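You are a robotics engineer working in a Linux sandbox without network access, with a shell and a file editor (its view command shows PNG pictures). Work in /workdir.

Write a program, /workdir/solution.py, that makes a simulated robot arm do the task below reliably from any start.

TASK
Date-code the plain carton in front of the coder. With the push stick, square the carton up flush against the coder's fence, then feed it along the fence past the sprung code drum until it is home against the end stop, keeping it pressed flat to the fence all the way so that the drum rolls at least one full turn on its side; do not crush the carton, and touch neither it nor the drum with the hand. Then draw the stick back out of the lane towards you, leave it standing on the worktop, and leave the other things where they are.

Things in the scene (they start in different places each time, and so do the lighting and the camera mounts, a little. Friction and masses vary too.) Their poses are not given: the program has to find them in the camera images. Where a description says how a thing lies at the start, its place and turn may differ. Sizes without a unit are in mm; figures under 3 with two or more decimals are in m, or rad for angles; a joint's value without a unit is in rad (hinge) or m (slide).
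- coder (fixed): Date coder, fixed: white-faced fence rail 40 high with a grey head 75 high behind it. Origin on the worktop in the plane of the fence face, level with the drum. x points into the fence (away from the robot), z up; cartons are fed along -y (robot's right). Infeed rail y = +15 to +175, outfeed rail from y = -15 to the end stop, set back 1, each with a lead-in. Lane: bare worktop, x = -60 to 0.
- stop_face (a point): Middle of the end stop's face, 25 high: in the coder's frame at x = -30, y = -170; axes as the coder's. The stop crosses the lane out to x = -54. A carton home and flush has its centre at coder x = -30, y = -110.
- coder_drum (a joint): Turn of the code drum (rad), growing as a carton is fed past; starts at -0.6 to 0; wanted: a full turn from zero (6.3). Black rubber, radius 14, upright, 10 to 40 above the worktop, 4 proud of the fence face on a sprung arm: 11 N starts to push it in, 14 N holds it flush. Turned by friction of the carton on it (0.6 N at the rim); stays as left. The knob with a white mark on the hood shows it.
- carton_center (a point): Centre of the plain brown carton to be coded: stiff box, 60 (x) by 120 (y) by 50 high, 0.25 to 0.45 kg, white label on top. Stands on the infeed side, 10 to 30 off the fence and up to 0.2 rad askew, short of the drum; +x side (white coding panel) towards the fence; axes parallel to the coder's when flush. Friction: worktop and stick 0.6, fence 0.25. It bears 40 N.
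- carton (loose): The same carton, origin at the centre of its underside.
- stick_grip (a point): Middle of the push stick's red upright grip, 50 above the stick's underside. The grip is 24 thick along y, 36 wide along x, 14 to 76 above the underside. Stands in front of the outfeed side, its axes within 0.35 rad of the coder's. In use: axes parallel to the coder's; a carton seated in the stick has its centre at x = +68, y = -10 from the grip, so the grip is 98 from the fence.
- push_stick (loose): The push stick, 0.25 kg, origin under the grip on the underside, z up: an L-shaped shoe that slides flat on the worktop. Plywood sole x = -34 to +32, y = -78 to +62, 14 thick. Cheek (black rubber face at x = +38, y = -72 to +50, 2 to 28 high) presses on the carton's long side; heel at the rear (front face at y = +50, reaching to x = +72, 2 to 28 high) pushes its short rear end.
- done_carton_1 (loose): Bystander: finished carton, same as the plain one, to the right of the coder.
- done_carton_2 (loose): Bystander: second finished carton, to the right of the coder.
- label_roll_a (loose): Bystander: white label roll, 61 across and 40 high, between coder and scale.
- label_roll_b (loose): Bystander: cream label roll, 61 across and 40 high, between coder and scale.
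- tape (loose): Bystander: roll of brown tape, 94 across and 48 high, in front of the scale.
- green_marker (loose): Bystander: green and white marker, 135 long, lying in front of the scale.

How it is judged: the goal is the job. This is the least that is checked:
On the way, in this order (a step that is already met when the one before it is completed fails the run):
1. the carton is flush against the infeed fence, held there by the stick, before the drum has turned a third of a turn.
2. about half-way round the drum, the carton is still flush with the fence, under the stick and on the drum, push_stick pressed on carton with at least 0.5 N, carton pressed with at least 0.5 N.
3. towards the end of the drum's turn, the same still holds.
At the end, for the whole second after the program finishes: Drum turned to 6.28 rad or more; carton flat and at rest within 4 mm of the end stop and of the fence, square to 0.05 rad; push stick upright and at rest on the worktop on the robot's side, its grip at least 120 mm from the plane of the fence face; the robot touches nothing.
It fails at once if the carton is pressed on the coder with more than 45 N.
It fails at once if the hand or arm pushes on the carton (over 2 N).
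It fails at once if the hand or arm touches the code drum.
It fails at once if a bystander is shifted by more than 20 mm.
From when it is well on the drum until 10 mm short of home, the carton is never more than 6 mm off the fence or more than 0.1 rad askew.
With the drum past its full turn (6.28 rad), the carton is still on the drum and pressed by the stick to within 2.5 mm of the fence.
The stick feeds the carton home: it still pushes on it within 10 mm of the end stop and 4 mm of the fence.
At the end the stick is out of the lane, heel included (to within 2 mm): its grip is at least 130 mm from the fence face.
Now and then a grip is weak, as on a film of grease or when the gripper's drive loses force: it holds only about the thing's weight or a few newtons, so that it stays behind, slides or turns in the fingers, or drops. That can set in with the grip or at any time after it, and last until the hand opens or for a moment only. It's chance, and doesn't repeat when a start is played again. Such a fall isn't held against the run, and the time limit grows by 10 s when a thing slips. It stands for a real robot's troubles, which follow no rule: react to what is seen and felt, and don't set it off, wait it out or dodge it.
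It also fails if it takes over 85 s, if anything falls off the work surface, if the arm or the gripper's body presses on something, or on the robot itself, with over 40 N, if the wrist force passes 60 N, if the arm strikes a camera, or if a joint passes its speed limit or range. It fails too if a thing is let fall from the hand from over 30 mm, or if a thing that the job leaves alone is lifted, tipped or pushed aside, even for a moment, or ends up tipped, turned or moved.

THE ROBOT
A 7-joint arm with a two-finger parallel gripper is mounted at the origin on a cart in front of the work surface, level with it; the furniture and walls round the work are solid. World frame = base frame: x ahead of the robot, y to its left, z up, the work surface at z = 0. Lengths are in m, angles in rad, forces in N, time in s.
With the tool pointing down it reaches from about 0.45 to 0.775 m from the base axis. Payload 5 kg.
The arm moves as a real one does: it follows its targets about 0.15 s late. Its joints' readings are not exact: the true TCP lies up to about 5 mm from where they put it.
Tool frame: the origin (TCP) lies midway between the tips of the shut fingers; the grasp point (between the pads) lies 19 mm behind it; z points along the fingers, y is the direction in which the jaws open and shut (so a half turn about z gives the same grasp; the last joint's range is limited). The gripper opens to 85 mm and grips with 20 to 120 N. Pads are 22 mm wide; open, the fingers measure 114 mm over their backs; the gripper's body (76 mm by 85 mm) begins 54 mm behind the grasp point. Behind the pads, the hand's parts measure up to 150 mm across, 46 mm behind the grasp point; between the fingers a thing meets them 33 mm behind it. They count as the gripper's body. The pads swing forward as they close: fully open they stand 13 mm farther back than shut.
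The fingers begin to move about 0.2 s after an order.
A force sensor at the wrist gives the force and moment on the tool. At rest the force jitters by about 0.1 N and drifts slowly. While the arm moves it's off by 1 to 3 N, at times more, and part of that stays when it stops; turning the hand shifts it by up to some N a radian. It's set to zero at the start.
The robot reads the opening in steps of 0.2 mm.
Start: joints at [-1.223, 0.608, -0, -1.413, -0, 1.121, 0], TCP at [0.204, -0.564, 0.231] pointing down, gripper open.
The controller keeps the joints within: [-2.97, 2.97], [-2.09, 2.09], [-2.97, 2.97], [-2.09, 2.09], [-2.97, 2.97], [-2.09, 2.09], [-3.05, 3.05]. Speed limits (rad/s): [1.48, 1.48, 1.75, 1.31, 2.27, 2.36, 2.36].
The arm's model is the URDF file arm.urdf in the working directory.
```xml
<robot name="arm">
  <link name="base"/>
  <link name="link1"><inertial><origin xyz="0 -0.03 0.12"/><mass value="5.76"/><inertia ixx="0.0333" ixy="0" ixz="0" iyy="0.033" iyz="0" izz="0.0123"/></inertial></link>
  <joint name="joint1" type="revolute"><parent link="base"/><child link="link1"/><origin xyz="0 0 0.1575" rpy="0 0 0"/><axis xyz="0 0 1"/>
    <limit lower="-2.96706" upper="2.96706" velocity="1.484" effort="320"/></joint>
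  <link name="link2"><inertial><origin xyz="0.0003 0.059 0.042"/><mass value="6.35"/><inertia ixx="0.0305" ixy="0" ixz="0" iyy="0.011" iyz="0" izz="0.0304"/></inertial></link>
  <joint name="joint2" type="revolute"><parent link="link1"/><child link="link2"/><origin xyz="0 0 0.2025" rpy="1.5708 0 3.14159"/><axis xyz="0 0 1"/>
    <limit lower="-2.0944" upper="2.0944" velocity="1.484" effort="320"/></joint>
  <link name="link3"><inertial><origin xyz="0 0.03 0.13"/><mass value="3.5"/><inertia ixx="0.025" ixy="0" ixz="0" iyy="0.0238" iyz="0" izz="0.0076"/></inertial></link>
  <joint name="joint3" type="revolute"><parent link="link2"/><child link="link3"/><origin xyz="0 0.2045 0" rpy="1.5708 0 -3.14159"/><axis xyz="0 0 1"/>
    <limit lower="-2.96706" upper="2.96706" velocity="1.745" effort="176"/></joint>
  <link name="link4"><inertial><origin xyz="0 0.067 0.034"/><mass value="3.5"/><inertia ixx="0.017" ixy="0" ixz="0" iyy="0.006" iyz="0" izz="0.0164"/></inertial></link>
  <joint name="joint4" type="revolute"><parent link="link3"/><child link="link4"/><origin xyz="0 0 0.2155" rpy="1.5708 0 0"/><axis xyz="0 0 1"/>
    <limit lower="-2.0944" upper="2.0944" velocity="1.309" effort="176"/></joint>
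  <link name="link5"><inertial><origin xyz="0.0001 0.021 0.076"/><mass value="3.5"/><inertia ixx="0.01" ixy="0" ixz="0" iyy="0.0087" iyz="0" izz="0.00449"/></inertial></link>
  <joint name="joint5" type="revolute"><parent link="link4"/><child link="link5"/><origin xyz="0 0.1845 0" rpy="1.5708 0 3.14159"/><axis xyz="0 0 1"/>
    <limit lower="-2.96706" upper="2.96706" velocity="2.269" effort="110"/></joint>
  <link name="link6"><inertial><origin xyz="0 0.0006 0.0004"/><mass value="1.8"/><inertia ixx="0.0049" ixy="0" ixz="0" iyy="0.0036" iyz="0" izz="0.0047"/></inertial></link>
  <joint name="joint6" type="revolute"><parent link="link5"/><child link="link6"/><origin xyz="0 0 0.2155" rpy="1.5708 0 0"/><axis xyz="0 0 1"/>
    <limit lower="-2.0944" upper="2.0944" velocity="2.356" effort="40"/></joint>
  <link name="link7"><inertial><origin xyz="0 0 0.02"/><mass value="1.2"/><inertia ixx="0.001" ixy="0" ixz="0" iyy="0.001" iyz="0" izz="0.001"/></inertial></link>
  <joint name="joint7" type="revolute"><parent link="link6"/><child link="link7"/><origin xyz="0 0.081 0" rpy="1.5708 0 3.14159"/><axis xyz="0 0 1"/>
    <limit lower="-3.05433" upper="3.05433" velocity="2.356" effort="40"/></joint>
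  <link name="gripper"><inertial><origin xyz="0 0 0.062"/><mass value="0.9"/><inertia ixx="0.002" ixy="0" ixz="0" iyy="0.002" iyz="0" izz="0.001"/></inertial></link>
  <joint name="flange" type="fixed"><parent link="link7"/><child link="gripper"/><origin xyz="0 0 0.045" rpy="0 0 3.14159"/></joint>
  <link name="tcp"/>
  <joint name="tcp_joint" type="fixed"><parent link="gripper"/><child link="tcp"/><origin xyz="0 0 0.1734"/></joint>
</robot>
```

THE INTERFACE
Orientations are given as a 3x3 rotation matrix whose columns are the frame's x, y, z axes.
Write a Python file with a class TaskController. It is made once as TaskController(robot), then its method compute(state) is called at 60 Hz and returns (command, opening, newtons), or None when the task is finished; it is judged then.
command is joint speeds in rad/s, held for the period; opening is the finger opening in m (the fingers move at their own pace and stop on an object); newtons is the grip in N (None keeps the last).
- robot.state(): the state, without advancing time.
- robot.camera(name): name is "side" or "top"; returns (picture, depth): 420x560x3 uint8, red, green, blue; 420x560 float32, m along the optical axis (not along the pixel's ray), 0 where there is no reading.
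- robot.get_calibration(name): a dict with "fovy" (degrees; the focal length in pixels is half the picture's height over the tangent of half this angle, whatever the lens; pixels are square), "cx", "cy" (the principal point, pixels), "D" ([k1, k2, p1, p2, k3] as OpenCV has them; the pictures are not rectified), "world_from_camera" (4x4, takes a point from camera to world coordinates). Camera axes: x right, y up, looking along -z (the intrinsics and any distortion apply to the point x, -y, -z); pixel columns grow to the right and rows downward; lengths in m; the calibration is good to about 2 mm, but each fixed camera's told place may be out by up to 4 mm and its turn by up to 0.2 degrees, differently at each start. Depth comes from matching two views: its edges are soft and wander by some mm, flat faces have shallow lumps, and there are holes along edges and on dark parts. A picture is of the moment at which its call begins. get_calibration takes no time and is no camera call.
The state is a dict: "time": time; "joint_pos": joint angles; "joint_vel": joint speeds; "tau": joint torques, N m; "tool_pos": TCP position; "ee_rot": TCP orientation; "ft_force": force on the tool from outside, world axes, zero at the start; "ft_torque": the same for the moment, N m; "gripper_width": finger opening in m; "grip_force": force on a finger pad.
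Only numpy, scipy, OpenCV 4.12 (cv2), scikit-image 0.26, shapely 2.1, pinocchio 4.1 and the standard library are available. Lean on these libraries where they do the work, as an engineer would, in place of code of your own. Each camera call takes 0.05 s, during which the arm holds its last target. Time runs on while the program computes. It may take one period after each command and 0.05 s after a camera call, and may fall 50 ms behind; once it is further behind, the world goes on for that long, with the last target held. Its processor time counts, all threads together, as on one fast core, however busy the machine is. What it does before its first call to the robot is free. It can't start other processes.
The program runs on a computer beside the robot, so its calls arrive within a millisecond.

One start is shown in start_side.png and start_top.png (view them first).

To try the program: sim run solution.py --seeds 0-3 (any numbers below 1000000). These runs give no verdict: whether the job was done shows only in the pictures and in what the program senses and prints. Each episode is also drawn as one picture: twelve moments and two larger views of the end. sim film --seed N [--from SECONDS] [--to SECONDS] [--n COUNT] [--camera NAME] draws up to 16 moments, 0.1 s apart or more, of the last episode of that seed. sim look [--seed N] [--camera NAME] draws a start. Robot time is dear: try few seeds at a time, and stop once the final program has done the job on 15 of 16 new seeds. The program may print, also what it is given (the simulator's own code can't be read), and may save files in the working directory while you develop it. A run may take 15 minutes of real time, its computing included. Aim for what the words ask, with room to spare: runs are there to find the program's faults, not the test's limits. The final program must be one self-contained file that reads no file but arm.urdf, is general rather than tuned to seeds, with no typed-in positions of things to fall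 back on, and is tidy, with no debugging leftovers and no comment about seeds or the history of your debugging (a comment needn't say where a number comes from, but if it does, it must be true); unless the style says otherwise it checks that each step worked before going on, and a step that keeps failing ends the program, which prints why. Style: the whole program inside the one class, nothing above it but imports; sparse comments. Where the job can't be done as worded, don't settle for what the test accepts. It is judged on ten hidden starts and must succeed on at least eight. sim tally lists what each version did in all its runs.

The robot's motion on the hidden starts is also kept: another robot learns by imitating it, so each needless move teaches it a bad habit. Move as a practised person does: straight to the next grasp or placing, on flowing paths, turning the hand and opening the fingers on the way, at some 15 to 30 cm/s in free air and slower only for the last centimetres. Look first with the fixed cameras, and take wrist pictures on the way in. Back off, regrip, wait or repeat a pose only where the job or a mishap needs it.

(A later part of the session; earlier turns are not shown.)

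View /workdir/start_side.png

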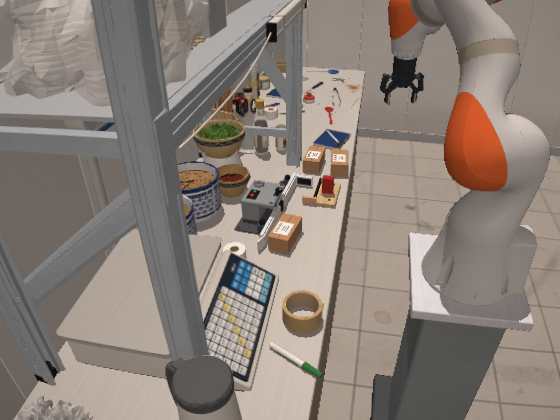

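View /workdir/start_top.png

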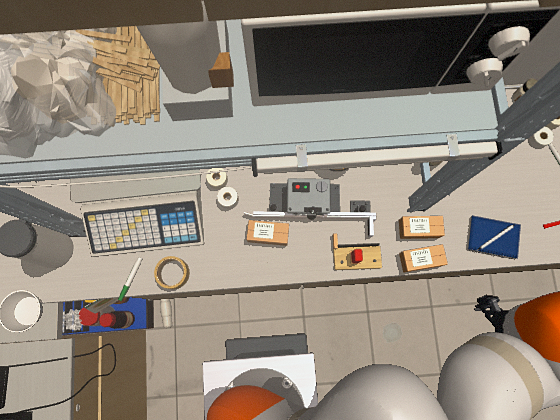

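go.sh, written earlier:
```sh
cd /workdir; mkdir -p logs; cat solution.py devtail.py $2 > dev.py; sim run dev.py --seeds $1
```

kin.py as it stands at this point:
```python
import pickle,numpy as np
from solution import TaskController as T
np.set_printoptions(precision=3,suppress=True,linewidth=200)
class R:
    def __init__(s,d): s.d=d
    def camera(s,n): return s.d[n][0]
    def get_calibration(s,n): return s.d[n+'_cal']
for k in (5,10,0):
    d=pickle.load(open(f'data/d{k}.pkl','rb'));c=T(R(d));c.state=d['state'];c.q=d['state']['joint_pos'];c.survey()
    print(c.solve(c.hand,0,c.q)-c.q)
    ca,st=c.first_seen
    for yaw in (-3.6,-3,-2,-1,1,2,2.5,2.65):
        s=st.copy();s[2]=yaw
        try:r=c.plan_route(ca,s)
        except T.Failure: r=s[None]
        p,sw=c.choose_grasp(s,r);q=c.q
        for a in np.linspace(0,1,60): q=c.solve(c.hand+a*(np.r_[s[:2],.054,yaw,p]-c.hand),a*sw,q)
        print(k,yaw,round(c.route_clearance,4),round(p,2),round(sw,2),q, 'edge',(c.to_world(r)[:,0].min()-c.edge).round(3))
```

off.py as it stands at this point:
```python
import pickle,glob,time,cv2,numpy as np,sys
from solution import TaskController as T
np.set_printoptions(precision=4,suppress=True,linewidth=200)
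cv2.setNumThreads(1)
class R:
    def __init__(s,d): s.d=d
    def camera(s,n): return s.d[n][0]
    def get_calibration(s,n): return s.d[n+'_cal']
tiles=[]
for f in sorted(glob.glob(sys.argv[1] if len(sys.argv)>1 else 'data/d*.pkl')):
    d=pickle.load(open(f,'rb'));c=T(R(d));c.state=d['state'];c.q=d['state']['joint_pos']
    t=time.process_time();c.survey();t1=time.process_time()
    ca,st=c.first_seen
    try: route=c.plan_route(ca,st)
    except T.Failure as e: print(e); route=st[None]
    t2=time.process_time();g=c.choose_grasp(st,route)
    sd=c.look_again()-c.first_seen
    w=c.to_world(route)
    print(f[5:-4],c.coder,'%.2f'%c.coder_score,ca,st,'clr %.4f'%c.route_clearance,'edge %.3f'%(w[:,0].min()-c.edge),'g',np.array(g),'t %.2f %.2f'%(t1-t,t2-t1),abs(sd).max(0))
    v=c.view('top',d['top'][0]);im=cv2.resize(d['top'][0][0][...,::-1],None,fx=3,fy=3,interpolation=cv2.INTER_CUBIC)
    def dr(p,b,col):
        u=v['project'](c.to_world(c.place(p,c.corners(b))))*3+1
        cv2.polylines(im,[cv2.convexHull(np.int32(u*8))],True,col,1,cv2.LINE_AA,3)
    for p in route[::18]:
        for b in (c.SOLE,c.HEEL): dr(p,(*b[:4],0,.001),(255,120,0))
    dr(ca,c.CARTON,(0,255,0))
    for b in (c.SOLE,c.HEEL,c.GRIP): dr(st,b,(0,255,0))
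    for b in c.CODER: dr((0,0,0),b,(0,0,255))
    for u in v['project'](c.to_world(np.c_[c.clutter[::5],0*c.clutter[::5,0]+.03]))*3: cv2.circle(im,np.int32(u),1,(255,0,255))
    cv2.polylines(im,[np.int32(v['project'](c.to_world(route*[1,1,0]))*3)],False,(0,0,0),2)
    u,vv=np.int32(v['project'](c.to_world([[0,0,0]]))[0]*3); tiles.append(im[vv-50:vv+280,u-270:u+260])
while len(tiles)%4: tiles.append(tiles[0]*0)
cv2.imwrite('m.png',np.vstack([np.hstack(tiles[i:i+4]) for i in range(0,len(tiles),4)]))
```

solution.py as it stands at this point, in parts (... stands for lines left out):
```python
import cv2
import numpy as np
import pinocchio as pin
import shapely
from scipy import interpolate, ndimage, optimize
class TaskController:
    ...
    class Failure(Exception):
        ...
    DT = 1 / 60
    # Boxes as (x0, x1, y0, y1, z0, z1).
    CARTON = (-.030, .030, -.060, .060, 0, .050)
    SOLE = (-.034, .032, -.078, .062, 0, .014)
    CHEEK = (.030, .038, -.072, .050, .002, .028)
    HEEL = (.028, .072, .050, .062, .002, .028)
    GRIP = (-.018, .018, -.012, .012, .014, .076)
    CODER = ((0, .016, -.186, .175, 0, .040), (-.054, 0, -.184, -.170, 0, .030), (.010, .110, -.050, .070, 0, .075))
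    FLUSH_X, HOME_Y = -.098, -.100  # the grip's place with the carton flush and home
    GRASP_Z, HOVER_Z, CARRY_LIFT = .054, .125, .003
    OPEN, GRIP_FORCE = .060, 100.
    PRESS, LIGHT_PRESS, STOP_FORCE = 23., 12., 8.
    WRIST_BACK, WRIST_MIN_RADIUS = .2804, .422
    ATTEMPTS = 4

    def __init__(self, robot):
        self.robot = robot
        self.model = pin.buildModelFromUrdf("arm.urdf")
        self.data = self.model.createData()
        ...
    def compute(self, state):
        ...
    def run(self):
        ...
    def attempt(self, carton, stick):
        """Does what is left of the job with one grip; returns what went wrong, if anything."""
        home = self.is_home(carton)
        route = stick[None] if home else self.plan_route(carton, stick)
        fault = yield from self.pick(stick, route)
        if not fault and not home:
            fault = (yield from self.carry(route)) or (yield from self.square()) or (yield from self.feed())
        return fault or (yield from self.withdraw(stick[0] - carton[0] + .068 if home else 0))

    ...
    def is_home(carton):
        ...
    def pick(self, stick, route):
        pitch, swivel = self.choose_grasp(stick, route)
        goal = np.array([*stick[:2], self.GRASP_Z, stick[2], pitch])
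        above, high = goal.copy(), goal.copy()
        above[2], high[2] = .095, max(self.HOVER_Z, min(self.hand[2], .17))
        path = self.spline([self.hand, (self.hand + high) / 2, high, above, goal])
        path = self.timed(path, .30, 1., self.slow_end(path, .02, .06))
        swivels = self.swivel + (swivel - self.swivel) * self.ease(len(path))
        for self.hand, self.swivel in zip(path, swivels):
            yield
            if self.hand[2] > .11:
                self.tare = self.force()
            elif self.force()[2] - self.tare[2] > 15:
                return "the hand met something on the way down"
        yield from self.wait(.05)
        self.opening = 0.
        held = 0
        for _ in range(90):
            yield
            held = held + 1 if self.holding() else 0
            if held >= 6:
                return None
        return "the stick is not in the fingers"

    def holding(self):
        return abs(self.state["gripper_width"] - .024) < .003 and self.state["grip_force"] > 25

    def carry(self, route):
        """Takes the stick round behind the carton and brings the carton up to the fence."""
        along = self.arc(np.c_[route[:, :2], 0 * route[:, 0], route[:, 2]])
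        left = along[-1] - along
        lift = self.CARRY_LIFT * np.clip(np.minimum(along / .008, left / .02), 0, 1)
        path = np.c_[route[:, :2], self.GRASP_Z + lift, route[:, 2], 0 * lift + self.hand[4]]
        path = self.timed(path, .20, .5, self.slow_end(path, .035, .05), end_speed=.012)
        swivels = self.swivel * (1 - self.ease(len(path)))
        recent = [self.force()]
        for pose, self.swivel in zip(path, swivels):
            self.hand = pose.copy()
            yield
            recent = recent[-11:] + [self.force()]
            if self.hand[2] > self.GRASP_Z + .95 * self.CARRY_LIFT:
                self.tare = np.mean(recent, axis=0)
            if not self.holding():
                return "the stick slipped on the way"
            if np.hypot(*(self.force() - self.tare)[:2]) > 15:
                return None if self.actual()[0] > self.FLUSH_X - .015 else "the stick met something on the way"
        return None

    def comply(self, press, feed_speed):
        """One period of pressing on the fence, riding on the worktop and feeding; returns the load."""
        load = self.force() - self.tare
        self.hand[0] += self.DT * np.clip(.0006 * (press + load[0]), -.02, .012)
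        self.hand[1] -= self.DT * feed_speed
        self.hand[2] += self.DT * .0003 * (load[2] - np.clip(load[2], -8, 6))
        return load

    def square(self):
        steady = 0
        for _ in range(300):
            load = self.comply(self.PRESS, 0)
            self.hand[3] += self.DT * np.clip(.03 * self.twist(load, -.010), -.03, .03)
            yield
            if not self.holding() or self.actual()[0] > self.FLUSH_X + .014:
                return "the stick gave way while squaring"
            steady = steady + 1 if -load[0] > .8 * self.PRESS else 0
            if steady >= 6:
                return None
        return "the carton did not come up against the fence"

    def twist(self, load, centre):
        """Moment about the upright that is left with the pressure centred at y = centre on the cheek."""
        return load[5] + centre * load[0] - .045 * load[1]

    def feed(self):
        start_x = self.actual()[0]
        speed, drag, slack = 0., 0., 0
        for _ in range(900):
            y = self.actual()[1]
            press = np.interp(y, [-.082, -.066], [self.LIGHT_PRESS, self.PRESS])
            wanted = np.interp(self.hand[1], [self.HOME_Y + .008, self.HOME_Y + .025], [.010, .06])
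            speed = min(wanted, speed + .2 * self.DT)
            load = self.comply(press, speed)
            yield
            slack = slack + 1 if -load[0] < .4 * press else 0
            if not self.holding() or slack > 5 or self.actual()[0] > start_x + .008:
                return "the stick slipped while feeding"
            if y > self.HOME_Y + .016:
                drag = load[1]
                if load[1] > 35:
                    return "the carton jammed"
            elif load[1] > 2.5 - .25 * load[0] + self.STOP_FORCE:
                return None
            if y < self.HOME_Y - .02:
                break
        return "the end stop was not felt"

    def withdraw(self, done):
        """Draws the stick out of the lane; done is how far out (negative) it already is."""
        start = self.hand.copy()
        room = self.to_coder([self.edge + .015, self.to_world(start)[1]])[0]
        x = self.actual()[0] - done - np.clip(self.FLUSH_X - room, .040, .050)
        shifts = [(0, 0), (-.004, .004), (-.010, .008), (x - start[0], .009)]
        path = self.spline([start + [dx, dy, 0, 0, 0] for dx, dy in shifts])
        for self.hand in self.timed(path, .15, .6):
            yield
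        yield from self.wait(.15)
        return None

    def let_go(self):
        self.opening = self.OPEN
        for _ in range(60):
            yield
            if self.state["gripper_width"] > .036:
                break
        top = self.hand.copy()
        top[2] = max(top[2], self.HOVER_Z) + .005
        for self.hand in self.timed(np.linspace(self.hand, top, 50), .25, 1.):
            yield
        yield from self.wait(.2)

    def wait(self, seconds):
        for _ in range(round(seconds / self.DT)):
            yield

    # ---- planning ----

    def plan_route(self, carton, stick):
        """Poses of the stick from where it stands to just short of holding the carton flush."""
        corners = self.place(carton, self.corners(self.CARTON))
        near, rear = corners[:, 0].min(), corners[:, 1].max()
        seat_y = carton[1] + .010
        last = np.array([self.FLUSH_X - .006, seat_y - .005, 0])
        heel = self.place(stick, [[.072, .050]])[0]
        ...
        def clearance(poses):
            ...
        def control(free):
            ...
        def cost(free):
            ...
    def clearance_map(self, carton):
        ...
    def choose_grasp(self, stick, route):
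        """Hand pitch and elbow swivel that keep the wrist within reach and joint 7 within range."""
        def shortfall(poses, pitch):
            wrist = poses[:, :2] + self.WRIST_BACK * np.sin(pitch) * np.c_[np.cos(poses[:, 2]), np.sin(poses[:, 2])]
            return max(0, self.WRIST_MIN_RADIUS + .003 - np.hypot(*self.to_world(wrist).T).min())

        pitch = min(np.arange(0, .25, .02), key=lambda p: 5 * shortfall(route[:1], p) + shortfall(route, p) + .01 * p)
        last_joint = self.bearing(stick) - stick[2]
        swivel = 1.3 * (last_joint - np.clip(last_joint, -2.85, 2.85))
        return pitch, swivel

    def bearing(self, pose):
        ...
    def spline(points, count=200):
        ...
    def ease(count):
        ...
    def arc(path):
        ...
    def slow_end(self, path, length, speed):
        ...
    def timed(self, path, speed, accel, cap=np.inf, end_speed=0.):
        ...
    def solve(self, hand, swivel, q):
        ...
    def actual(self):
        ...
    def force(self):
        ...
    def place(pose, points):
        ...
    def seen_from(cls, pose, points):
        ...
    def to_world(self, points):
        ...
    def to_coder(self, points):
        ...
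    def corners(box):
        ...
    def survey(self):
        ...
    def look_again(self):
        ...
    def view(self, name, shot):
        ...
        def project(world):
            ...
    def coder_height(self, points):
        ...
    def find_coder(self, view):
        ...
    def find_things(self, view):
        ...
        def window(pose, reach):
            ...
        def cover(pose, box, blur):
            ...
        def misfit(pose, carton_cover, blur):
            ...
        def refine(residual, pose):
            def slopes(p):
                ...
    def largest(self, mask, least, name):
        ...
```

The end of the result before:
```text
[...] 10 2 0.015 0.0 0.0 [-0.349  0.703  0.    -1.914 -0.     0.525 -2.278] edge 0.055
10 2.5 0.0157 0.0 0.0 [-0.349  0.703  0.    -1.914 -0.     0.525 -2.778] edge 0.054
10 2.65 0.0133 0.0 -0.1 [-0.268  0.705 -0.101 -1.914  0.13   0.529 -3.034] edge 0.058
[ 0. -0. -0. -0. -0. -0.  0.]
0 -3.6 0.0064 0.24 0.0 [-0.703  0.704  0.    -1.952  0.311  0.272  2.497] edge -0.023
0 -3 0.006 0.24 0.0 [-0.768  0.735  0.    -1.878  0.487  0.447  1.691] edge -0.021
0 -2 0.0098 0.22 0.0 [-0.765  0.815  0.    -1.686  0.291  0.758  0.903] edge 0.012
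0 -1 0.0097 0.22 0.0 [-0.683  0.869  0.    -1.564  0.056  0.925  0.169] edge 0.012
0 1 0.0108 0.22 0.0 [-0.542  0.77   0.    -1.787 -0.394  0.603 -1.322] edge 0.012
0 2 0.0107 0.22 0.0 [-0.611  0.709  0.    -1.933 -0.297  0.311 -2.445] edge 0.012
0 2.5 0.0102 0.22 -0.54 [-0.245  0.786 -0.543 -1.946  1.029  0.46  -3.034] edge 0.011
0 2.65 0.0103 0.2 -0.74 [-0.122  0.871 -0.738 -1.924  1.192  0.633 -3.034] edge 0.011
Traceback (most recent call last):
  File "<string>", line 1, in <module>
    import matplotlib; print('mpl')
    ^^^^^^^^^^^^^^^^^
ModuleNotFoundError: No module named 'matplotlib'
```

```bash
cd /workdir; python - <<'E'
s=open('solution.py').read()
def rep(a,b):
    global s
    assert a in s,a
    s=s.replace(a,b)
rep("""        last_joint = self.bearing(stick) - stick[2]
        swivel = 1.3 * (last_joint - np.clip(last_joint, -2.85, 2.85))
        return pitch, swivel
""","""        grasp = np.array([*stick[:2], self.GRASP_Z, stick[2], pitch])
        for swivel in sorted(np.arange(-.8, .81, .1), key=abs):
            q = self.q
            for pose in np.linspace([*self.hand, self.swivel], [*grasp, swivel], 20):
                q = self.solve(pose[:5], pose[5], q)
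            if abs(q[6]) < 2.9:
                return grasp, swivel
        raise self.Failure("the stick cannot be reached")
""")
rep("""        pitch, swivel = self.choose_grasp(stick, route)
        goal = np.array([*stick[:2], self.GRASP_Z, stick[2], pitch])""","""        goal, swivel = self.choose_grasp(stick, route)""")
rep("Hand pitch and elbow","Hand pose and elbow")
open('solution.py','w').write(s)
s=open('kin.py').read()
rep("p,sw=c.choose_grasp(s,r);","p,sw=c.choose_grasp(s,r);p=p[4];")
open('kin.py','w').write(s)
s=open('off.py').read()
rep("np.array(g)","np.r_[g]")
open('off.py','w').write(s)
E
python kin.py | grep -E " (-3.6|2.5|2.65) "; bash go.sh 0
```

```text
5 -3.6 0.0104 0.2 -0.1 [-0.498  0.693 -0.1   -1.972  0.301  0.292  2.754] edge 0.011
5 2.5 0.0118 0.16 0.1 [-0.639  0.702  0.1   -1.941 -0.225  0.35  -2.86 ] edge 0.025
5 2.65 0.0118 0.12 0.3 [-0.809  0.733  0.3   -1.908 -0.451  0.44  -2.841] edge 0.023
10 -3.6 0.0112 0.1 -0.4 [-0.012  0.715 -0.4   -1.994  0.584  0.438  2.835] edge 0.035
10 2.5 0.0157 0.0 -0.0 [-0.349  0.703 -0.    -1.914 -0.     0.525 -2.778] edge 0.054
10 2.65 0.0133 0.0 0.1 [-0.428  0.705  0.1   -1.914 -0.129  0.529 -2.82 ] edge 0.058
0 -3.6 0.0064 0.24 -0.0 [-0.703  0.704 -0.    -1.952  0.311  0.272  2.497] edge -0.023
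0 2.5 0.0102 0.22 0.3 [-0.917  0.728  0.3   -1.946 -0.541  0.313 -2.819] edge 0.011
0 2.65 0.0103 0.2 0.5 [-1.086  0.779  0.5   -1.924 -0.747  0.407 -2.829] edge 0.011
seed 0: ran (15.76 s, 0.56 s of it while the program computed)
  peaks (forces smoothed over 0.04 s; joint_speed as a share of its limit): {'wrist_N': 29.36, 'joint_speed': 0.37}
  printed:
    look [[-0.0337, -0.1074, 0.0051], [-0.1486, -0.0918, 0.0181]] hand [-0.1498, -0.0942, 0.13, -0.0007, 0.12]
    23694 pick@0.0 carry@3.4 square@6.2 feed@7.0 withdraw@12.5 let_go@13.2 end@14.3
    coder [ 0.546 -0.157 -0.103] first [[-0.048, 0.138, 0.091], [-0.131, -0.099, -0.097]]
seed 0 drawn, picture: /workdir/pics/film_17_0.png
1 run
```

View /workdir/pics/film_17_0.png

```bash
cd /workdir; cat > show.py <<'E'
import pickle,sys,numpy as np
np.set_printoptions(precision=1,suppress=True,linewidth=220,floatmode='fixed',sign=' ')
d=pickle.load(open(f'logs/{sys.argv[1]}.pkl','rb'));t0,t1,n=float(sys.argv[2]),float(sys.argv[3]),int(sys.argv[4])
for l in [l for l in d['log'] if t0<=l['t']<=t1][::n]:
    f=l['f']-l['tare']
    print('%5.2f %-6s'%(l['t'],l['ph'][:6]),'cmd %7.1f %7.1f %5.1f %6.1f'%tuple(l['hand'][:4]*1e3),'act %7.1f %7.1f %5.1f'%tuple(l['act']*1e3),'F %5.1f %5.1f %5.1f M %5.2f %5.2f %5.2f'%tuple(f),'w %.1f g %.0f'%(l['w']*1e3,l['g']))
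E
python show.py 23694 2.2 15 6
```

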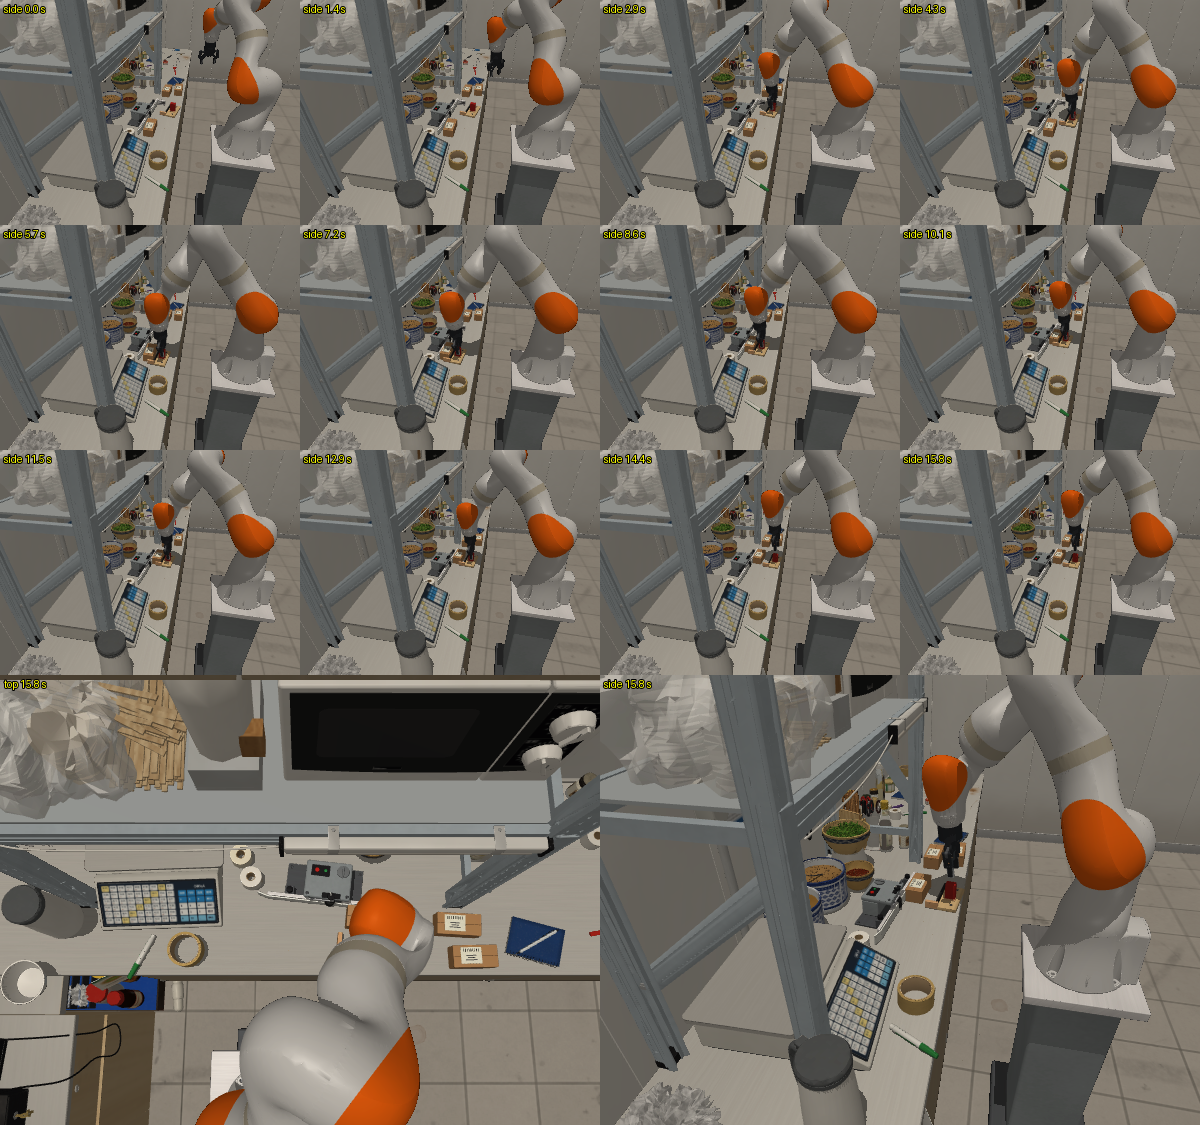

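```text
 2.20 pick   cmd  -133.5  -104.4 113.8 -114.8 act  -142.0  -123.1 142.5 F   0.0   0.0   0.0 M  0.00  0.00  0.00 w 60.0 g 0
 2.30 pick   cmd  -131.4   -99.9  92.1 -101.5 act  -136.1  -110.8 124.0 F  -0.2   0.1   0.5 M -0.00 -0.01 -0.00 w 60.0 g 0
 2.40 pick   cmd  -130.8   -98.8  77.0  -98.2 act  -132.7  -103.6 103.8 F  -0.1  -1.1  -1.9 M -0.02 -0.01  0.00 w 60.0 g 0
 2.50 pick   cmd  -130.7   -98.6  70.1  -97.6 act  -131.4  -100.3  86.4 F  -0.8  -1.6  -2.5 M -0.04 -0.01  0.01 w 60.0 g 0
 2.60 pick   cmd  -130.7   -98.6  64.1  -97.4 act  -131.0   -99.1  75.4 F  -0.8  -2.2  -1.4 M -0.06  0.01  0.01 w 60.0 g 0
 2.70 pick   cmd  -130.7   -98.5  58.1  -97.3 act  -130.8   -98.7  68.0 F  -0.8  -1.5  -1.3 M -0.07  0.02  0.01 w 60.0 g 0
 2.80 pick   cmd  -130.7   -98.5  54.0  -97.3 act  -130.7   -98.6  61.6 F  -0.2  -1.9  -1.3 M -0.07  0.01 -0.00 w 60.0 g 0
 2.90 pick   cmd  -130.7   -98.5  54.0  -97.3 act  -130.8   -98.6  56.7 F  -0.3  -2.2  -1.3 M -0.08 -0.01  0.00 w 60.0 g 0
 3.00 pick   cmd  -130.7   -98.5  54.0  -97.3 act  -130.8   -98.5  54.8 F  -0.6  -2.3  -0.7 M -0.06  0.03 -0.01 w 60.0 g 0
 3.10 pick   cmd  -130.7   -98.5  54.0  -97.3 act  -130.7   -98.5  54.2 F  -0.4  -1.7  -0.8 M -0.07  0.01  0.00 w 56.5 g 0
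 3.20 pick   cmd  -130.7   -98.5  54.0  -97.3 act  -130.7   -98.5  54.0 F  -0.5  -2.0  -0.8 M -0.06  0.01  0.00 w 41.8 g 0
 3.30 pick   cmd  -130.7   -98.5  54.0  -97.3 act  -130.7   -98.6  54.0 F  -1.1  -4.7   2.7 M -1.14  0.33  0.20 w 26.7 g 3
 3.40 pick   cmd  -130.7   -98.5  54.0  -97.3 act  -130.7   -98.6  54.2 F  -1.9  -1.3  10.3 M  0.10  0.55 -0.01 w 23.0 g 98
 3.50 carry  cmd  -131.3   -95.9  55.7  -95.1 act  -130.7   -98.5  54.3 F  -0.1  -2.4  -3.0 M -0.11 -0.06  0.01 w 22.9 g 98
 3.60 carry  cmd  -132.9   -89.6  56.8  -89.8 act  -131.2   -96.9  55.0 F  -0.9  -2.5  -3.6 M -0.11 -0.01  0.00 w 22.9 g 98
 3.70 carry  cmd  -135.8   -77.5  57.0  -79.7 act  -132.3   -92.2  56.1 F   0.1  -0.6   0.6 M -0.02 -0.00 -0.00 w 22.9 g 98
 3.80 carry  cmd  -139.8   -60.8  57.0  -65.7 act  -134.4   -83.0  56.7 F   0.4  -0.2   0.4 M -0.01 -0.01  0.00 w 22.9 g 98
 3.90 carry  cmd  -144.4   -41.6  57.0  -49.7 act  -137.8   -68.9  56.9 F  -0.1  -0.1  -0.9 M  0.02  0.01  0.00 w 22.9 g 98
 4.00 carry  cmd  -148.7   -22.4  57.0  -33.7 act  -141.8   -51.4  56.9 F  -1.1   0.8  -0.0 M  0.04  0.02  0.00 w 22.9 g 98
 4.10 carry  cmd  -152.9    -3.1  57.0  -17.8 act  -146.1   -32.6  56.9 F   0.4  -0.4  -0.0 M  0.01  0.00 -0.00 w 22.9 g 98
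 4.20 carry  cmd  -156.7    16.3  57.0   -2.1 act  -150.3   -13.5  56.9 F   0.5  -0.0   0.4 M  0.00  0.01 -0.00 w 22.9 g 98
 4.30 carry  cmd  -160.2    35.7  57.0   13.5 act  -154.2     5.8  57.0 F  -0.1   0.5   0.2 M  0.01  0.00 -0.01 w 22.9 g 98
 4.40 carry  cmd  -163.1    55.3  57.0   28.8 act  -157.9    25.2  56.9 F  -0.7   0.5  -0.0 M -0.01 -0.00  0.01 w 22.9 g 98
 4.50 carry  cmd  -165.3    74.9  57.0   43.4 act  -161.0    44.7  57.0 F   0.4  -0.2  -0.2 M -0.00 -0.01 -0.01 w 22.9 g 98
 4.60 carry  cmd  -166.7    94.6  57.0   56.9 act  -163.6    64.2  57.0 F   0.3   0.0   0.4 M -0.00  0.01 -0.00 w 22.9 g 98
 4.70 carry  cmd  -166.7   114.5  57.0   67.7 act  -165.4    83.8  57.0 F  -0.6  -0.9   0.5 M  0.00 -0.01  0.00 w 22.9 g 98
 4.80 carry  cmd  -164.8   132.6  57.0   72.2 act  -166.1   103.6  57.0 F  -0.5   0.3  -0.5 M  0.02  0.02 -0.01 w 22.9 g 98
 4.90 carry  cmd  -161.3   145.6  57.0   67.0 act  -165.2   122.2  57.0 F   0.4   0.6   0.3 M  0.04  0.01  0.00 w 22.9 g 98
 5.00 carry  cmd  -156.6   154.9  57.0   53.0 act  -162.7   137.5  57.0 F   0.2  -0.1  -0.1 M  0.00 -0.00 -0.00 w 22.9 g 98
 5.10 carry  cmd  -151.0   161.1  57.0   35.1 act  -158.8   148.8  57.0 F  -1.0   0.1  -0.7 M  0.00 -0.00 -0.00 w 22.9 g 98
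 5.20 carry  cmd  -145.2   164.4  57.0   18.3 act  -153.8   156.9  56.9 F   0.5  -0.3   0.0 M -0.02 -0.02  0.00 w 22.9 g 98
 5.30 carry  cmd  -139.7   164.9  57.0    6.5 act  -148.3   161.8  57.0 F   0.7   0.4  -0.1 M  0.00 -0.02 -0.00 w 22.9 g 98
 5.40 carry  cmd  -134.5   162.8  57.0    1.0 act  -142.8   163.9  57.0 F  -0.5   0.6  -0.5 M -0.02 -0.01 -0.00 w 22.9 g 98
 5.50 carry  cmd  -130.3   159.3  57.0    0.0 act  -137.5   163.3  56.9 F  -0.2  -0.5   0.0 M -0.00 -0.00 -0.00 w 22.9 g 98
 5.60 carry  cmd  -126.9   155.7  57.0    0.0 act  -132.8   160.8  56.9 F   0.0  -0.1   0.0 M -0.01 -0.01 -0.01 w 22.9 g 98
 5.70 carry  cmd  -123.3   152.2  57.0    0.0 act  -129.0   157.6  56.9 F  -0.0  -0.2  -0.1 M -0.00  0.01  0.01 w 22.9 g 98
 5.80 carry  cmd  -119.4   149.3  56.5    0.0 act  -125.4   154.2  56.9 F   0.1  -0.1  -0.1 M -0.01  0.02  0.00 w 22.9 g 98
 5.90 carry  cmd  -115.1   146.9  55.7    0.0 act  -121.6   151.0  56.6 F  -0.3  -0.6   0.2 M  0.04  0.09  0.03 w 22.9 g 98
 6.00 carry  cmd  -110.5   145.1  55.0    0.0 act  -117.5   148.3  56.0 F  -0.1   0.5   0.2 M  0.05  0.11  0.04 w 22.9 g 98
 6.10 carry  cmd  -105.9   143.8  54.3    0.0 act  -113.1   146.2  55.4 F  -1.3   0.4   0.2 M  0.02  0.21 -0.01 w 22.9 g 98
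 6.20 square cmd  -103.6   143.4  54.0    0.0 act  -108.6   144.7  54.6 F  -0.6  -0.0   0.5 M  0.03  0.14 -0.00 w 22.9 g 98
 6.30 square cmd  -102.4   143.4  54.0    0.2 act  -105.4   143.8  54.2 F  -2.6  -0.1   8.5 M  0.56  0.67  0.08 w 22.9 g 99
 6.40 square cmd  -101.2   143.4  54.2    0.5 act  -103.5   143.6  54.2 F  -2.9   0.2  11.5 M  0.65  0.83  0.07 w 22.9 g 100
 6.50 square cmd  -100.0   143.4  54.3    0.8 act  -102.1   143.5  54.2 F  -2.6   0.1   7.7 M  0.48  0.64  0.08 w 22.9 g 99
 6.60 square cmd   -98.8   143.4  54.3    1.1 act  -100.8   143.5  54.3 F  -2.1  -0.2   5.3 M  0.35  0.51  0.07 w 22.9 g 99
 6.70 square cmd   -97.6   143.4  54.3    1.3 act   -99.6   143.4  54.3 F  -1.6   0.1   4.7 M  0.31  0.46  0.07 w 22.9 g 99
 6.80 square cmd   -96.8   143.4  54.4    1.0 act   -99.1   143.5  54.3 F -13.3   2.0  15.5 M  0.82  2.87 -0.27 w 22.9 g 100
 6.90 square cmd   -96.4   143.4  54.8    0.0 act   -98.8   143.6  54.4 F -20.1   3.0  19.1 M  1.06  4.28 -0.42 w 22.9 g 100
 7.00 feed   cmd   -96.3   143.3  55.1   -0.7 act   -98.6   143.6  54.5 F -21.5   4.1  12.8 M  1.13  4.59 -0.40 w 22.9 g 100
 7.10 feed   cmd   -96.2   141.4  55.2   -0.7 act   -98.5   143.6  54.7 F -20.8   7.7   6.0 M  1.79  4.52 -0.38 w 22.9 g 99
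 7.20 feed   cmd   -96.1   137.6  55.2   -0.7 act   -98.4   142.6  54.8 F -21.1   9.3   3.5 M  2.04  4.61 -0.37 w 22.9 g 98
 7.30 feed   cmd   -96.0   131.9  55.2   -0.7 act   -98.4   139.8  54.8 F -22.0   9.6   3.8 M  2.11  4.85 -0.38 w 22.9 g 98
 7.40 feed   cmd   -96.0   125.9  55.2   -0.7 act   -98.4   135.2  54.8 F -22.8  10.1   5.2 M  2.18  5.03 -0.39 w 22.9 g 99
 7.50 feed   cmd   -96.0   119.9  55.2   -0.7 act   -98.4   129.7  54.8 F -23.7  10.4   5.8 M  2.26  5.19 -0.39 w 22.9 g 99
 7.60 feed   cmd   -96.0   113.9  55.2   -0.7 act   -98.4   123.8  54.8 F -23.9  10.6   5.7 M  2.28  5.28 -0.40 w 22.9 g 99
 7.70 feed   cmd   -96.1   107.9  55.2   -0.7 act   -98.5   117.8  54.8 F -24.1  10.8   5.9 M  2.27  5.28 -0.40 w 22.9 g 99
 7.80 feed   cmd   -96.2   101.9  55.2   -0.7 act   -98.5   111.9  54.8 F -23.6  10.8   6.1 M  2.21  5.25 -0.41 w 22.9 g 99
 7.90 feed   cmd   -96.2    95.9  55.2   -0.7 act   -98.6   105.9  54.8 F -23.7  10.9   6.2 M  2.18  5.19 -0.38 w 22.9 g 99
 8.00 feed   cmd   -96.2    89.9  55.2   -0.7 act   -98.6    99.9  54.8 F -24.0  10.1   5.9 M  2.16  5.21 -0.39 w 22.9 g 99
 8.10 feed   cmd   -96.3    83.9  55.2   -0.7 act   -98.7    93.9  54.8 F -23.7  10.7   6.5 M  2.17  5.24 -0.38 w 22.9 g 99
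 8.20 feed   cmd   -96.4    77.9  55.2   -0.7 act   -98.7    87.9  54.8 F -24.3  10.6   6.4 M  2.15  5.24 -0.40 w 22.9 g 99
 8.30 feed   cmd   -96.4    71.9  55.2   -0.7 act   -98.8    81.9  54.8 F -23.2  10.1   6.0 M  2.10  5.21 -0.37 w 22.9 g 99
 8.40 feed   cmd   -96.5    65.9  55.2   -0.7 act   -98.9    76.3  54.8 F -23.0  15.2   5.9 M  3.06  5.06 -0.42 w 22.9 g 99
 8.50 feed   cmd   -96.5    59.9  55.2   -0.7 act   -98.9    69.9  54.8 F -23.2   8.2   4.9 M  1.77  5.12 -0.36 w 22.9 g 99
 8.60 feed   cmd   -96.5    53.9  55.2   -0.7 act   -98.9    63.8  54.8 F -23.1   7.1   4.6 M  1.65  5.13 -0.31 w 22.9 g 99
 8.70 feed   cmd   -96.5    47.9  55.2   -0.7 act   -99.0    57.8  54.8 F -23.5   7.5   5.4 M  1.66  5.19 -0.29 w 22.9 g 99
 8.80 feed   cmd   -96.5    41.9  55.2   -0.7 act   -99.0    51.8  54.8 F -23.5   8.4   5.5 M  1.66  5.25 -0.30 w 22.9 g 99
 8.90 feed   cmd   -96.6    35.9  55.2   -0.7 act   -99.1    45.8  54.8 F -24.1   8.2   5.9 M  1.71  5.32 -0.27 w 22.9 g 99
 9.00 feed   cmd   -96.7    29.9  55.3   -0.7 act   -99.1    39.9  54.8 F -24.2   8.2   6.7 M  1.69  5.32 -0.18 w 22.9 g 99
 9.10 feed   cmd   -96.8    23.9  55.3   -0.7 act   -99.1    33.9  54.8 F -24.1   8.4   5.8 M  1.68  5.24 -0.38 w 22.9 g 99
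 9.20 feed   cmd   -96.8    17.9  55.3   -0.7 act   -99.2    27.9  54.8 F -23.3   8.0   5.3 M  1.63  5.20 -0.33 w 22.9 g 99
 9.30 feed   cmd   -96.8    11.9  55.3   -0.7 act   -99.3    21.9  54.8 F -23.6   8.0   5.3 M  1.54  5.22 -0.30 w 22.9 g 99
 9.40 feed   cmd   -96.9     5.9  55.3   -0.7 act   -99.3    15.9  54.8 F -24.3   8.1   6.5 M  1.54  5.29 -0.22 w 22.9 g 99
 9.50 feed   cmd   -97.0    -0.1  55.3   -0.7 act   -99.4     9.9  54.8 F -24.7   8.3   6.7 M  1.53  5.40 -0.11 w 22.9 g 99
 9.60 feed   cmd   -97.0    -6.1  55.3   -0.7 act   -99.4     3.9  54.8 F -23.9   7.8   7.4 M  1.47  5.45  0.02 w 22.9 g 99
 9.70 feed   cmd   -97.1   -12.1  55.3   -0.7 act   -99.5    -2.1  54.9 F -24.1   7.7   5.7 M  1.42  5.41  0.16 w 22.9 g 99
 9.80 feed   cmd   -97.2   -18.1  55.3   -0.7 act   -99.6    -8.1  54.9 F -24.0   7.4   5.3 M  1.35  5.35  0.28 w 22.9 g 99
 9.90 feed   cmd   -97.2   -24.1  55.3   -0.7 act   -99.6   -14.1  54.9 F -24.4   7.4   5.0 M  1.28  5.33  0.41 w 22.9 g 99
10.00 feed   cmd   -97.3   -30.1  55.3   -0.7 act   -99.7   -20.1  54.9 F -23.7   7.3   4.8 M  1.20  5.28  0.53 w 22.9 g 99
10.10 feed   cmd   -97.3   -36.1  55.3   -0.7 act   -99.7   -26.1  54.9 F -22.9   6.7   5.0 M  1.13  5.21  0.64 w 22.9 g 99
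10.20 feed   cmd   -97.3   -42.1  55.3   -0.7 act   -99.7   -32.1  54.9 F -23.3   6.8   4.7 M  1.06  5.19  0.78 w 22.9 g 99
10.30 feed   cmd   -97.4   -48.1  55.3   -0.7 act   -99.7   -38.1  54.9 F -22.8   6.1   5.4 M  1.02  5.17  0.89 w 22.9 g 99
10.40 feed   cmd   -97.3   -54.1  55.3   -0.7 act   -99.7   -44.1  54.9 F -23.2   6.6   5.4 M  0.98  5.17  0.96 w 22.9 g 99
10.50 feed   cmd   -97.3   -60.1  55.3   -0.7 act   -99.8   -50.1  54.9 F -23.0   6.3   6.3 M  0.96  5.24  0.94 w 22.9 g 99
10.60 feed   cmd   -97.3   -66.1  55.3   -0.7 act   -99.7   -56.3  54.9 F -22.4   1.7   4.5 M  0.18  5.14  0.81 w 22.9 g 99
10.70 feed   cmd   -97.3   -72.1  55.4   -0.7 act   -99.6   -62.1  54.9 F -22.0  10.2   7.8 M  1.74  5.11  0.58 w 22.9 g 99
10.80 feed   cmd   -97.3   -77.9  55.4   -0.7 act   -99.7   -67.9  54.9 F -23.9   9.7   8.0 M  1.76  5.26  0.53 w 22.9 g 100
10.90 feed   cmd   -97.6   -82.5  55.5   -0.7 act   -99.7   -73.7  54.9 F -22.7   9.7   6.8 M  1.73  5.18  0.48 w 22.9 g 99
11.00 feed   cmd   -97.9   -85.8  55.5   -0.7 act   -99.7   -78.9  55.0 F -21.0   8.5   4.1 M  1.58  4.78  0.51 w 22.9 g 99
11.10 feed   cmd   -98.3   -88.3  55.5   -0.7 act   -99.9   -83.0  55.0 F -18.4   6.5   1.8 M  1.36  4.19  0.54 w 22.9 g 99
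11.20 feed   cmd   -98.5   -90.2  55.5   -0.7 act   -99.6   -86.2  55.1 F -13.1   4.9  -1.4 M  0.98  2.64 -0.18 w 22.9 g 99
11.30 feed   cmd   -98.4   -91.5  55.5   -0.7 act   -99.7   -88.6  55.1 F -10.4   2.9  -2.7 M  0.74  2.33 -0.12 w 22.9 g 98
11.40 feed   cmd   -98.3   -92.6  55.5   -0.7 act   -99.7   -90.3  55.1 F -10.4   3.2  -2.7 M  0.76  2.35 -0.12 w 22.9 g 98
11.50 feed   cmd   -98.3   -93.6  55.5   -0.7 act   -99.7   -91.5  55.1 F -10.9   3.6  -3.1 M  0.80  2.46 -0.12 w 22.9 g 98
11.60 feed   cmd   -98.2   -94.6  55.5   -0.7 act   -99.7   -92.6  55.1 F -11.6   3.8  -2.5 M  0.85  2.59 -0.14 w 22.9 g 98
11.70 feed   cmd   -98.2   -95.6  55.5   -0.7 act   -99.6   -93.6  55.1 F -11.9   3.8  -2.6 M  0.89  2.68 -0.12 w 22.9 g 98
11.80 feed   cmd   -98.2   -96.6  55.5   -0.7 act   -99.7   -94.5  55.0 F -11.9   4.1  -2.5 M  0.92  2.73 -0.15 w 22.9 g 98
11.90 feed   cmd   -98.2   -97.6  55.5   -0.7 act   -99.7   -95.6  55.0 F -11.9   4.1  -2.6 M  0.92  2.76 -0.15 w 22.9 g 98
12.00 feed   cmd   -98.2   -98.6  55.5   -0.7 act   -99.7   -96.6  55.0 F -12.1   4.1  -2.6 M  0.92  2.79 -0.15 w 22.9 g 98
12.10 feed   cmd   -98.2   -99.6  55.5   -0.7 act   -99.7   -97.6  55.0 F -12.3   4.1  -2.6 M  0.93  2.81 -0.15 w 22.9 g 98
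12.20 feed   cmd   -98.2  -100.6  55.5   -0.7 act   -99.7   -98.5  55.0 F -12.2   4.1  -2.2 M  0.92  2.81 -0.15 w 22.9 g 98
12.30 feed   cmd   -98.2  -101.6  55.5   -0.7 act   -99.7   -99.5  55.1 F -12.6   4.4  -2.6 M  0.94  2.80 -0.14 w 22.9 g 98
12.40 feed   cmd   -98.3  -102.6  55.5   -0.7 act   -99.7  -100.5  55.0 F -12.6   7.8  -1.6 M  1.72  2.79 -0.20 w 22.9 g 99
12.50 withdr cmd   -98.5  -103.0  55.5   -0.7 act   -99.8  -100.9  55.0 F -13.0  18.4   2.6 M  3.64  2.93 -0.35 w 22.9 g 99
12.60 withdr cmd  -102.4  -100.2  55.5   -0.7 act  -100.0  -101.0  55.0 F  -9.4  18.9   2.0 M  3.85  2.26 -0.22 w 22.9 g 99
12.70 withdr cmd  -112.0   -97.2  55.5   -0.7 act  -101.3  -100.5  55.2 F   1.9   2.2  -0.5 M  0.60 -0.25  0.10 w 22.9 g 99
12.80 withdr cmd  -126.4   -95.4  55.5   -0.7 act  -107.9   -98.7  55.4 F   0.9   0.2  -0.2 M -0.01 -0.10 -0.00 w 22.9 g 99
12.90 withdr cmd  -139.8   -94.6  55.5   -0.7 act  -119.5   -96.5  55.4 F   0.3   0.2  -0.6 M -0.00 -0.01  0.01 w 22.9 g 99
13.00 withdr cmd  -147.7   -94.3  55.5   -0.7 act  -132.5   -95.3  55.4 F  -0.5  -0.5  -0.1 M  0.01  0.06  0.00 w 22.9 g 99
13.10 withdr cmd  -149.8   -94.2  55.5   -0.7 act  -142.5   -94.6  55.4 F  -1.0   0.5  -0.5 M -0.01  0.10  0.01 w 22.9 g 99
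13.20 withdr cmd  -149.8   -94.2  55.5   -0.7 act  -147.5   -94.4  55.4 F  -0.8   0.0   0.1 M -0.01  0.07  0.01 w 22.9 g 99
13.30 let_go cmd  -149.8   -94.2  55.5   -0.7 act  -149.1   -94.3  55.4 F   0.1  -0.4  -0.5 M -0.02  0.02 -0.00 w 22.9 g 99
13.40 let_go cmd  -149.8   -94.2  55.5   -0.7 act  -149.6   -94.2  55.4 F  -0.2  -0.2  -0.3 M -0.02  0.03  0.01 w 22.9 g 99
13.50 let_go cmd  -149.8   -94.2  55.5   -0.7 act  -149.7   -94.3  55.4 F  -0.2  -0.1   2.3 M -0.01  0.07  0.01 w 28.8 g 0
13.60 let_go cmd  -149.8   -94.2  57.6   -0.7 act  -149.8   -94.2  55.5 F  -0.3  -0.2   2.1 M -0.01  0.05  0.01 w 43.7 g 0
13.70 let_go cmd  -149.8   -94.2  69.3   -0.7 act  -149.8   -94.2  57.0 F  -0.0  -0.1   0.9 M -0.02  0.03  0.00 w 58.4 g 0
13.80 let_go cmd  -149.8   -94.2  90.7   -0.7 act  -149.9   -94.2  64.6 F  -0.5  -1.0   0.9 M -0.02  0.03 -0.01 w 60.0 g 0
13.90 let_go cmd  -149.8   -94.2 113.3   -0.7 act  -149.8   -94.3  80.8 F  -0.8  -0.8   1.3 M -0.02  0.05  0.00 w 60.0 g 0
14.00 let_go cmd  -149.8   -94.2 126.6   -0.7 act  -149.5   -94.4 101.4 F  -0.4   0.4   4.2 M -0.02  0.05  0.01 w 60.0 g 0
14.10 let_go cmd  -149.8   -94.2 130.0   -0.7 act  -149.4   -94.4 117.8 F  -0.4   0.3   4.9 M -0.01  0.05 -0.00 w 60.0 g 0
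14.20 let_go cmd  -149.8   -94.2 130.0   -0.7 act  -149.5   -94.3 126.2 F  -0.0   0.1   3.4 M -0.03  0.06  0.01 w 60.0 g 0
14.30 end    cmd  -149.8   -94.2 130.0   -0.7 act  -149.7   -94.3 128.9 F  -0.0   0.1   2.6 M -0.02  0.05  0.01 w 60.0 g 0
```

```bash
cd /workdir; python - <<'E'
s=open('solution.py').read()
def rep(a,b):
    global s
    assert a in s,a
    s=s.replace(a,b)
a=s.index("    def carry(self"); b=s.index("    def let_go(self")
s=s[:a]+'''    def carry(self, route):
        """Takes the stick round behind the carton, just clear of the worktop, and sets it down there."""
        along = self.arc(np.c_[route[:, :2], 0 * route[:, 0], route[:, 2]])
        lift = np.clip(np.minimum(along / .008, (along[-1] - along) / .025), 0, 1)
        z = self.GRASP_Z + np.maximum(lift * self.CARRY_LIFT, .0007)
        path = np.c_[route[:, :2], z, route[:, 2], np.full_like(z, self.hand[4])]
        path = self.timed(path, .22, .6, self.slow_end(path, .030, .05), end_speed=.012)
        swivels = self.swivel * (1 - self.ease(len(path)))
        self.tare = self.force()
        airborne, rise, dragging = 0, 0., 0
        for pose, self.swivel in zip(path, swivels):
            self.hand = pose + [0, 0, rise, 0, 0]
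            yield
            load = self.force() - self.tare
            rise += self.DT * .001 * max(0, load[2] - 7)
            clear = pose[2] > self.GRASP_Z + .9 * self.CARRY_LIFT and pose[0] < route[-1, 0] - .02
            airborne = airborne + 1 if pose[2] > self.GRASP_Z + .9 * self.CARRY_LIFT else 0
            if airborne:
                self.tare += load * (.3 if airborne < 20 else .04)
            if not self.holding():
                return "the stick slipped on the way"
            if np.hypot(*load[:2]) > 15:
                return None if self.actual()[0] > self.FLUSH_X - .015 else "the stick met something on the way"
        return None

    def comply(self, press, feed_speed):
        """One period of pressing on the fence, riding on the worktop and feeding; returns the load."""
        load = self.force() - self.tare
        self.hand[0] += self.DT * np.clip(.0005 * (press + load[0]), -.02, .012)
        self.hand[1] -= self.DT * feed_speed
        self.hand[2] += self.DT * .0003 * (load[2] - np.clip(load[2], -8, 6))
        if self.actual()[1] > self.DRUM_ON_Y + .012 and load[0] < -8:
            # Short of the drum, turn until the pressure is centred on the cheek.
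            lever = .038 - self.SENSOR_BACK * np.sin(self.hand[4])
            twist = load[5] - .010 * load[0] - lever * load[1]
            self.hand[3] += self.DT * np.clip(.015 * twist, -.025, .025)
        return load

    def square(self, limit):
        """Presses the carton flush; the hand goes no nearer to the fence than x = limit."""
        steady = 0
        for _ in range(240):
            load = self.comply(self.PRESS, 0)
            yield
            if not self.holding() or self.actual()[0] > limit:
                return "the stick gave way under pressure"
            steady = steady + 1 if -load[0] > .8 * self.PRESS else 0
            if steady >= 6:
                return None
        return "the carton did not come up against the fence"

    def feed(self):
        limit = min(self.actual()[0] + .009, self.FLUSH_X + .015)
        speed = 0.
        for _ in range(900):
            y = self.actual()[1]
            press = np.interp(y, self.DRUM_OFF_Y - np.array([.026, .012]), [self.LIGHT_PRESS, self.PRESS])
            wanted = np.interp(self.hand[1], self.HOME_Y + np.array([.005, .025]), [.011, .075])
            speed = min(wanted, speed + .25 * self.DT)
            load = self.comply(press, speed)
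            yield
            if -load[0] < .45 * press or not self.holding() or self.actual()[0] > limit:
                speed = 0.
                yield from self.brake()
                fault = yield from self.square(limit)
                if fault:
                    return fault
            elif y < self.HOME_Y + .016 and load[1] > self.STOP_FORCE - .25 * load[0]:
                return None
            elif load[1] > 32:
                return "the carton jammed"
            elif y < self.HOME_Y - .02:
                break
        return "the end stop was not felt"

    def brake(self):
        """Calls back the lead that the target has over the arm along the fence."""
        for self.hand[1] in np.linspace(self.hand[1], self.actual()[1] + .2 * (self.hand[1] - self.actual()[1]), 6):
            yield

    def withdraw(self, gap):
        """Draws the stick out of the lane; gap is how far its cheek already is from the carton."""
        start = self.hand.copy()
        room = self.to_coder([self.edge + .018, self.to_world(start)[1]])[0]
        out = self.actual()[0] + gap - np.clip(self.FLUSH_X - room, .040, .050) - start[0]
        # The heel is unloaded first, or it would drag the carton off the fence.
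        shifts = [(0, 0), (0, .002), (-.001, .0045), (-.005, .007), (min(out, -.01) * .6, .009), (min(out, -.01), .009)]
        path = self.spline([start + [dx, dy, 0, 0, 0] for dx, dy in shifts])
        for self.hand in self.timed(path, .16, .8, np.where(self.arc(path) < .007, .025, np.inf)):
            yield
        yield from self.wait(.1)

    def ease_off(self):
        """Lets the sprung drum push the carton out gently rather than fling it."""
        for _ in range(50):
            if (self.force() - self.tare)[0] > -4:
                break
            self.hand[0] -= .012 * self.DT
            yield

'''+s[b:]
rep("""(yield from self.square()) or (yield from self.feed())
        return fault or (yield from self.withdraw(stick[0] - carton[0] + .068 if home else 0))""",
"""(yield from self.square(self.FLUSH_X + .013))
            fault = fault or (yield from self.feed())
            if fault:
                yield from self.ease_off()
        if not fault:
            yield from self.withdraw(carton[0] - stick[0] - .068 if home else 0)
        return fault""")
rep("""    FLUSH_X, HOME_Y = -.098, -.100  # the grip's place with the carton flush and home
""","""    # The grip's place with the carton flush, meeting the drum, leaving it and home.
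    FLUSH_X, DRUM_ON_Y, DRUM_OFF_Y, HOME_Y = -.098, .080, -.060, -.100
""")
rep(".054, .125, .003",".054, .125, .005")
rep("23., 12., 8.","23., 12., 9.")
rep("WRIST_BACK, WRIST_MIN_RADIUS = .2804, .422","SENSOR_BACK, WRIST_BACK, WRIST_MIN_RADIUS = .1544, .2804, .422")
open('solution.py','w').write(s)
E
cat > epi.py <<'E'

_B2 = TaskController
class TaskController(_B2):
    def survey(self):
        _B2.survey(self)
        self.top0=self.robot.camera('top')
    def run(self):
        yield from _B2.run(self)
        a=self.hand.copy(); b=a.copy(); b[2]=.2; c=b.copy(); c[:2]=self.to_coder([.25,-.5])
        for self.hand in self.timed(self.spline([a,b,(b+c)/2,c]),.5,2.): yield
        yield from self.wait(.2)
        shot=self.robot.camera('top'); self.shots+= [self.top0,shot]
        keep=self.coder.copy(); self.coder=self.find_coder(self.view('top',self.top0))
        v=self.view('top',shot); r=self.find_things(v); u=v['project'](self.to_world([[.01,0,.08]]))[0]
        self.shots.append(u)
        print('TOP',(r*[1e3,1e3,1]).round(3).tolist()); self.coder=keep
E
bash go.sh 10-11 epi.py; bash go.sh 5 epi.py
```

```text
seed 10: ran (21.3 s, 0.93 s of it while the program computed)
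  peaks (forces smoothed over 0.04 s; joint_speed as a share of its limit): {'wrist_N': 31.76, 'joint_speed': 0.62}
  printed:
    Taking a new grip: the stick slipped on the way
    look [[-0.0523, 0.1169, 0.1548], [-0.1781, 0.0638, -2.0882]] hand [-0.1751, 0.0592, 0.13, -2.0642, 0.14]
    look [[-0.0338, -0.1068, 0.0157], [-0.1498, -0.0912, 0.0181]] hand [-0.1446, -0.094, 0.13, -0.0038, 0.02]
    TOP [[-32.339, -108.159, -0.012], [-149.049, -91.524, -0.012]]
    23694 pick@0.0 carry@3.8 let_go@4.8 pick@5.8 carry@7.5 square@10.3 feed@11.7 withdraw@16.4 let_go@17.3 end@18.4 wait@19.4 end@19.6
    coder [ 0.586 -0.183 -0.071] first [[-0.053, 0.12, 0.122], [-0.143, 0.012, -3.0]]
seed 11: ran (16.31 s, 0.74 s of it while the program computed)
  peaks (forces smoothed over 0.04 s; joint_speed as a share of its limit): {'wrist_N': 30.96, 'joint_speed': 0.57}
  printed:
    look [[-0.0326, -0.1128, 0.0089], [-0.139, -0.0942, 0.0258]] hand [-0.1401, -0.0902, 0.13, -0.0124, 0.16]
    TOP [[-31.318, -111.664, -0.007], [-139.829, -94.868, -0.005]]
    23694 pick@0.0 carry@3.4 square@6.1 feed@7.1 withdraw@11.7 let_go@12.5 end@13.6 wait@14.5 end@14.7
    coder [ 0.521 -0.225 -0.095] first [[-0.055, 0.138, -0.167], [-0.101, -0.053, 0.097]]
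seed 10 drawn, picture: /workdir/pics/film_19_10.png
seed 11 drawn, picture: /workdir/pics/film_19_11.png
2 run
seed 5: ran (16.97 s, 0.72 s of it while the program computed)
  peaks (forces smoothed over 0.04 s; joint_speed as a share of its limit): {'wrist_N': 26.76, 'joint_speed': 0.6}
  printed:
    look [[-0.0292, -0.1095, 0.0083], [-0.1459, -0.0935, 0.0046]] hand [-0.1412, -0.0924, 0.13, 0.0108, 0.06]
    TOP [[-30.469, -109.576, 0.008], [-147.153, -93.79, 0.001]]
    23694 pick@0.0 carry@3.8 square@6.7 feed@7.9 withdraw@12.2 let_go@13.0 end@14.1 wait@15.1 end@15.3
    coder [ 0.579 -0.197  0.083] first [[-0.056, 0.138, -0.192], [-0.139, -0.083, 1.421]]
seed 5 drawn, picture: /workdir/pics/film_20_5.png
1 run
```

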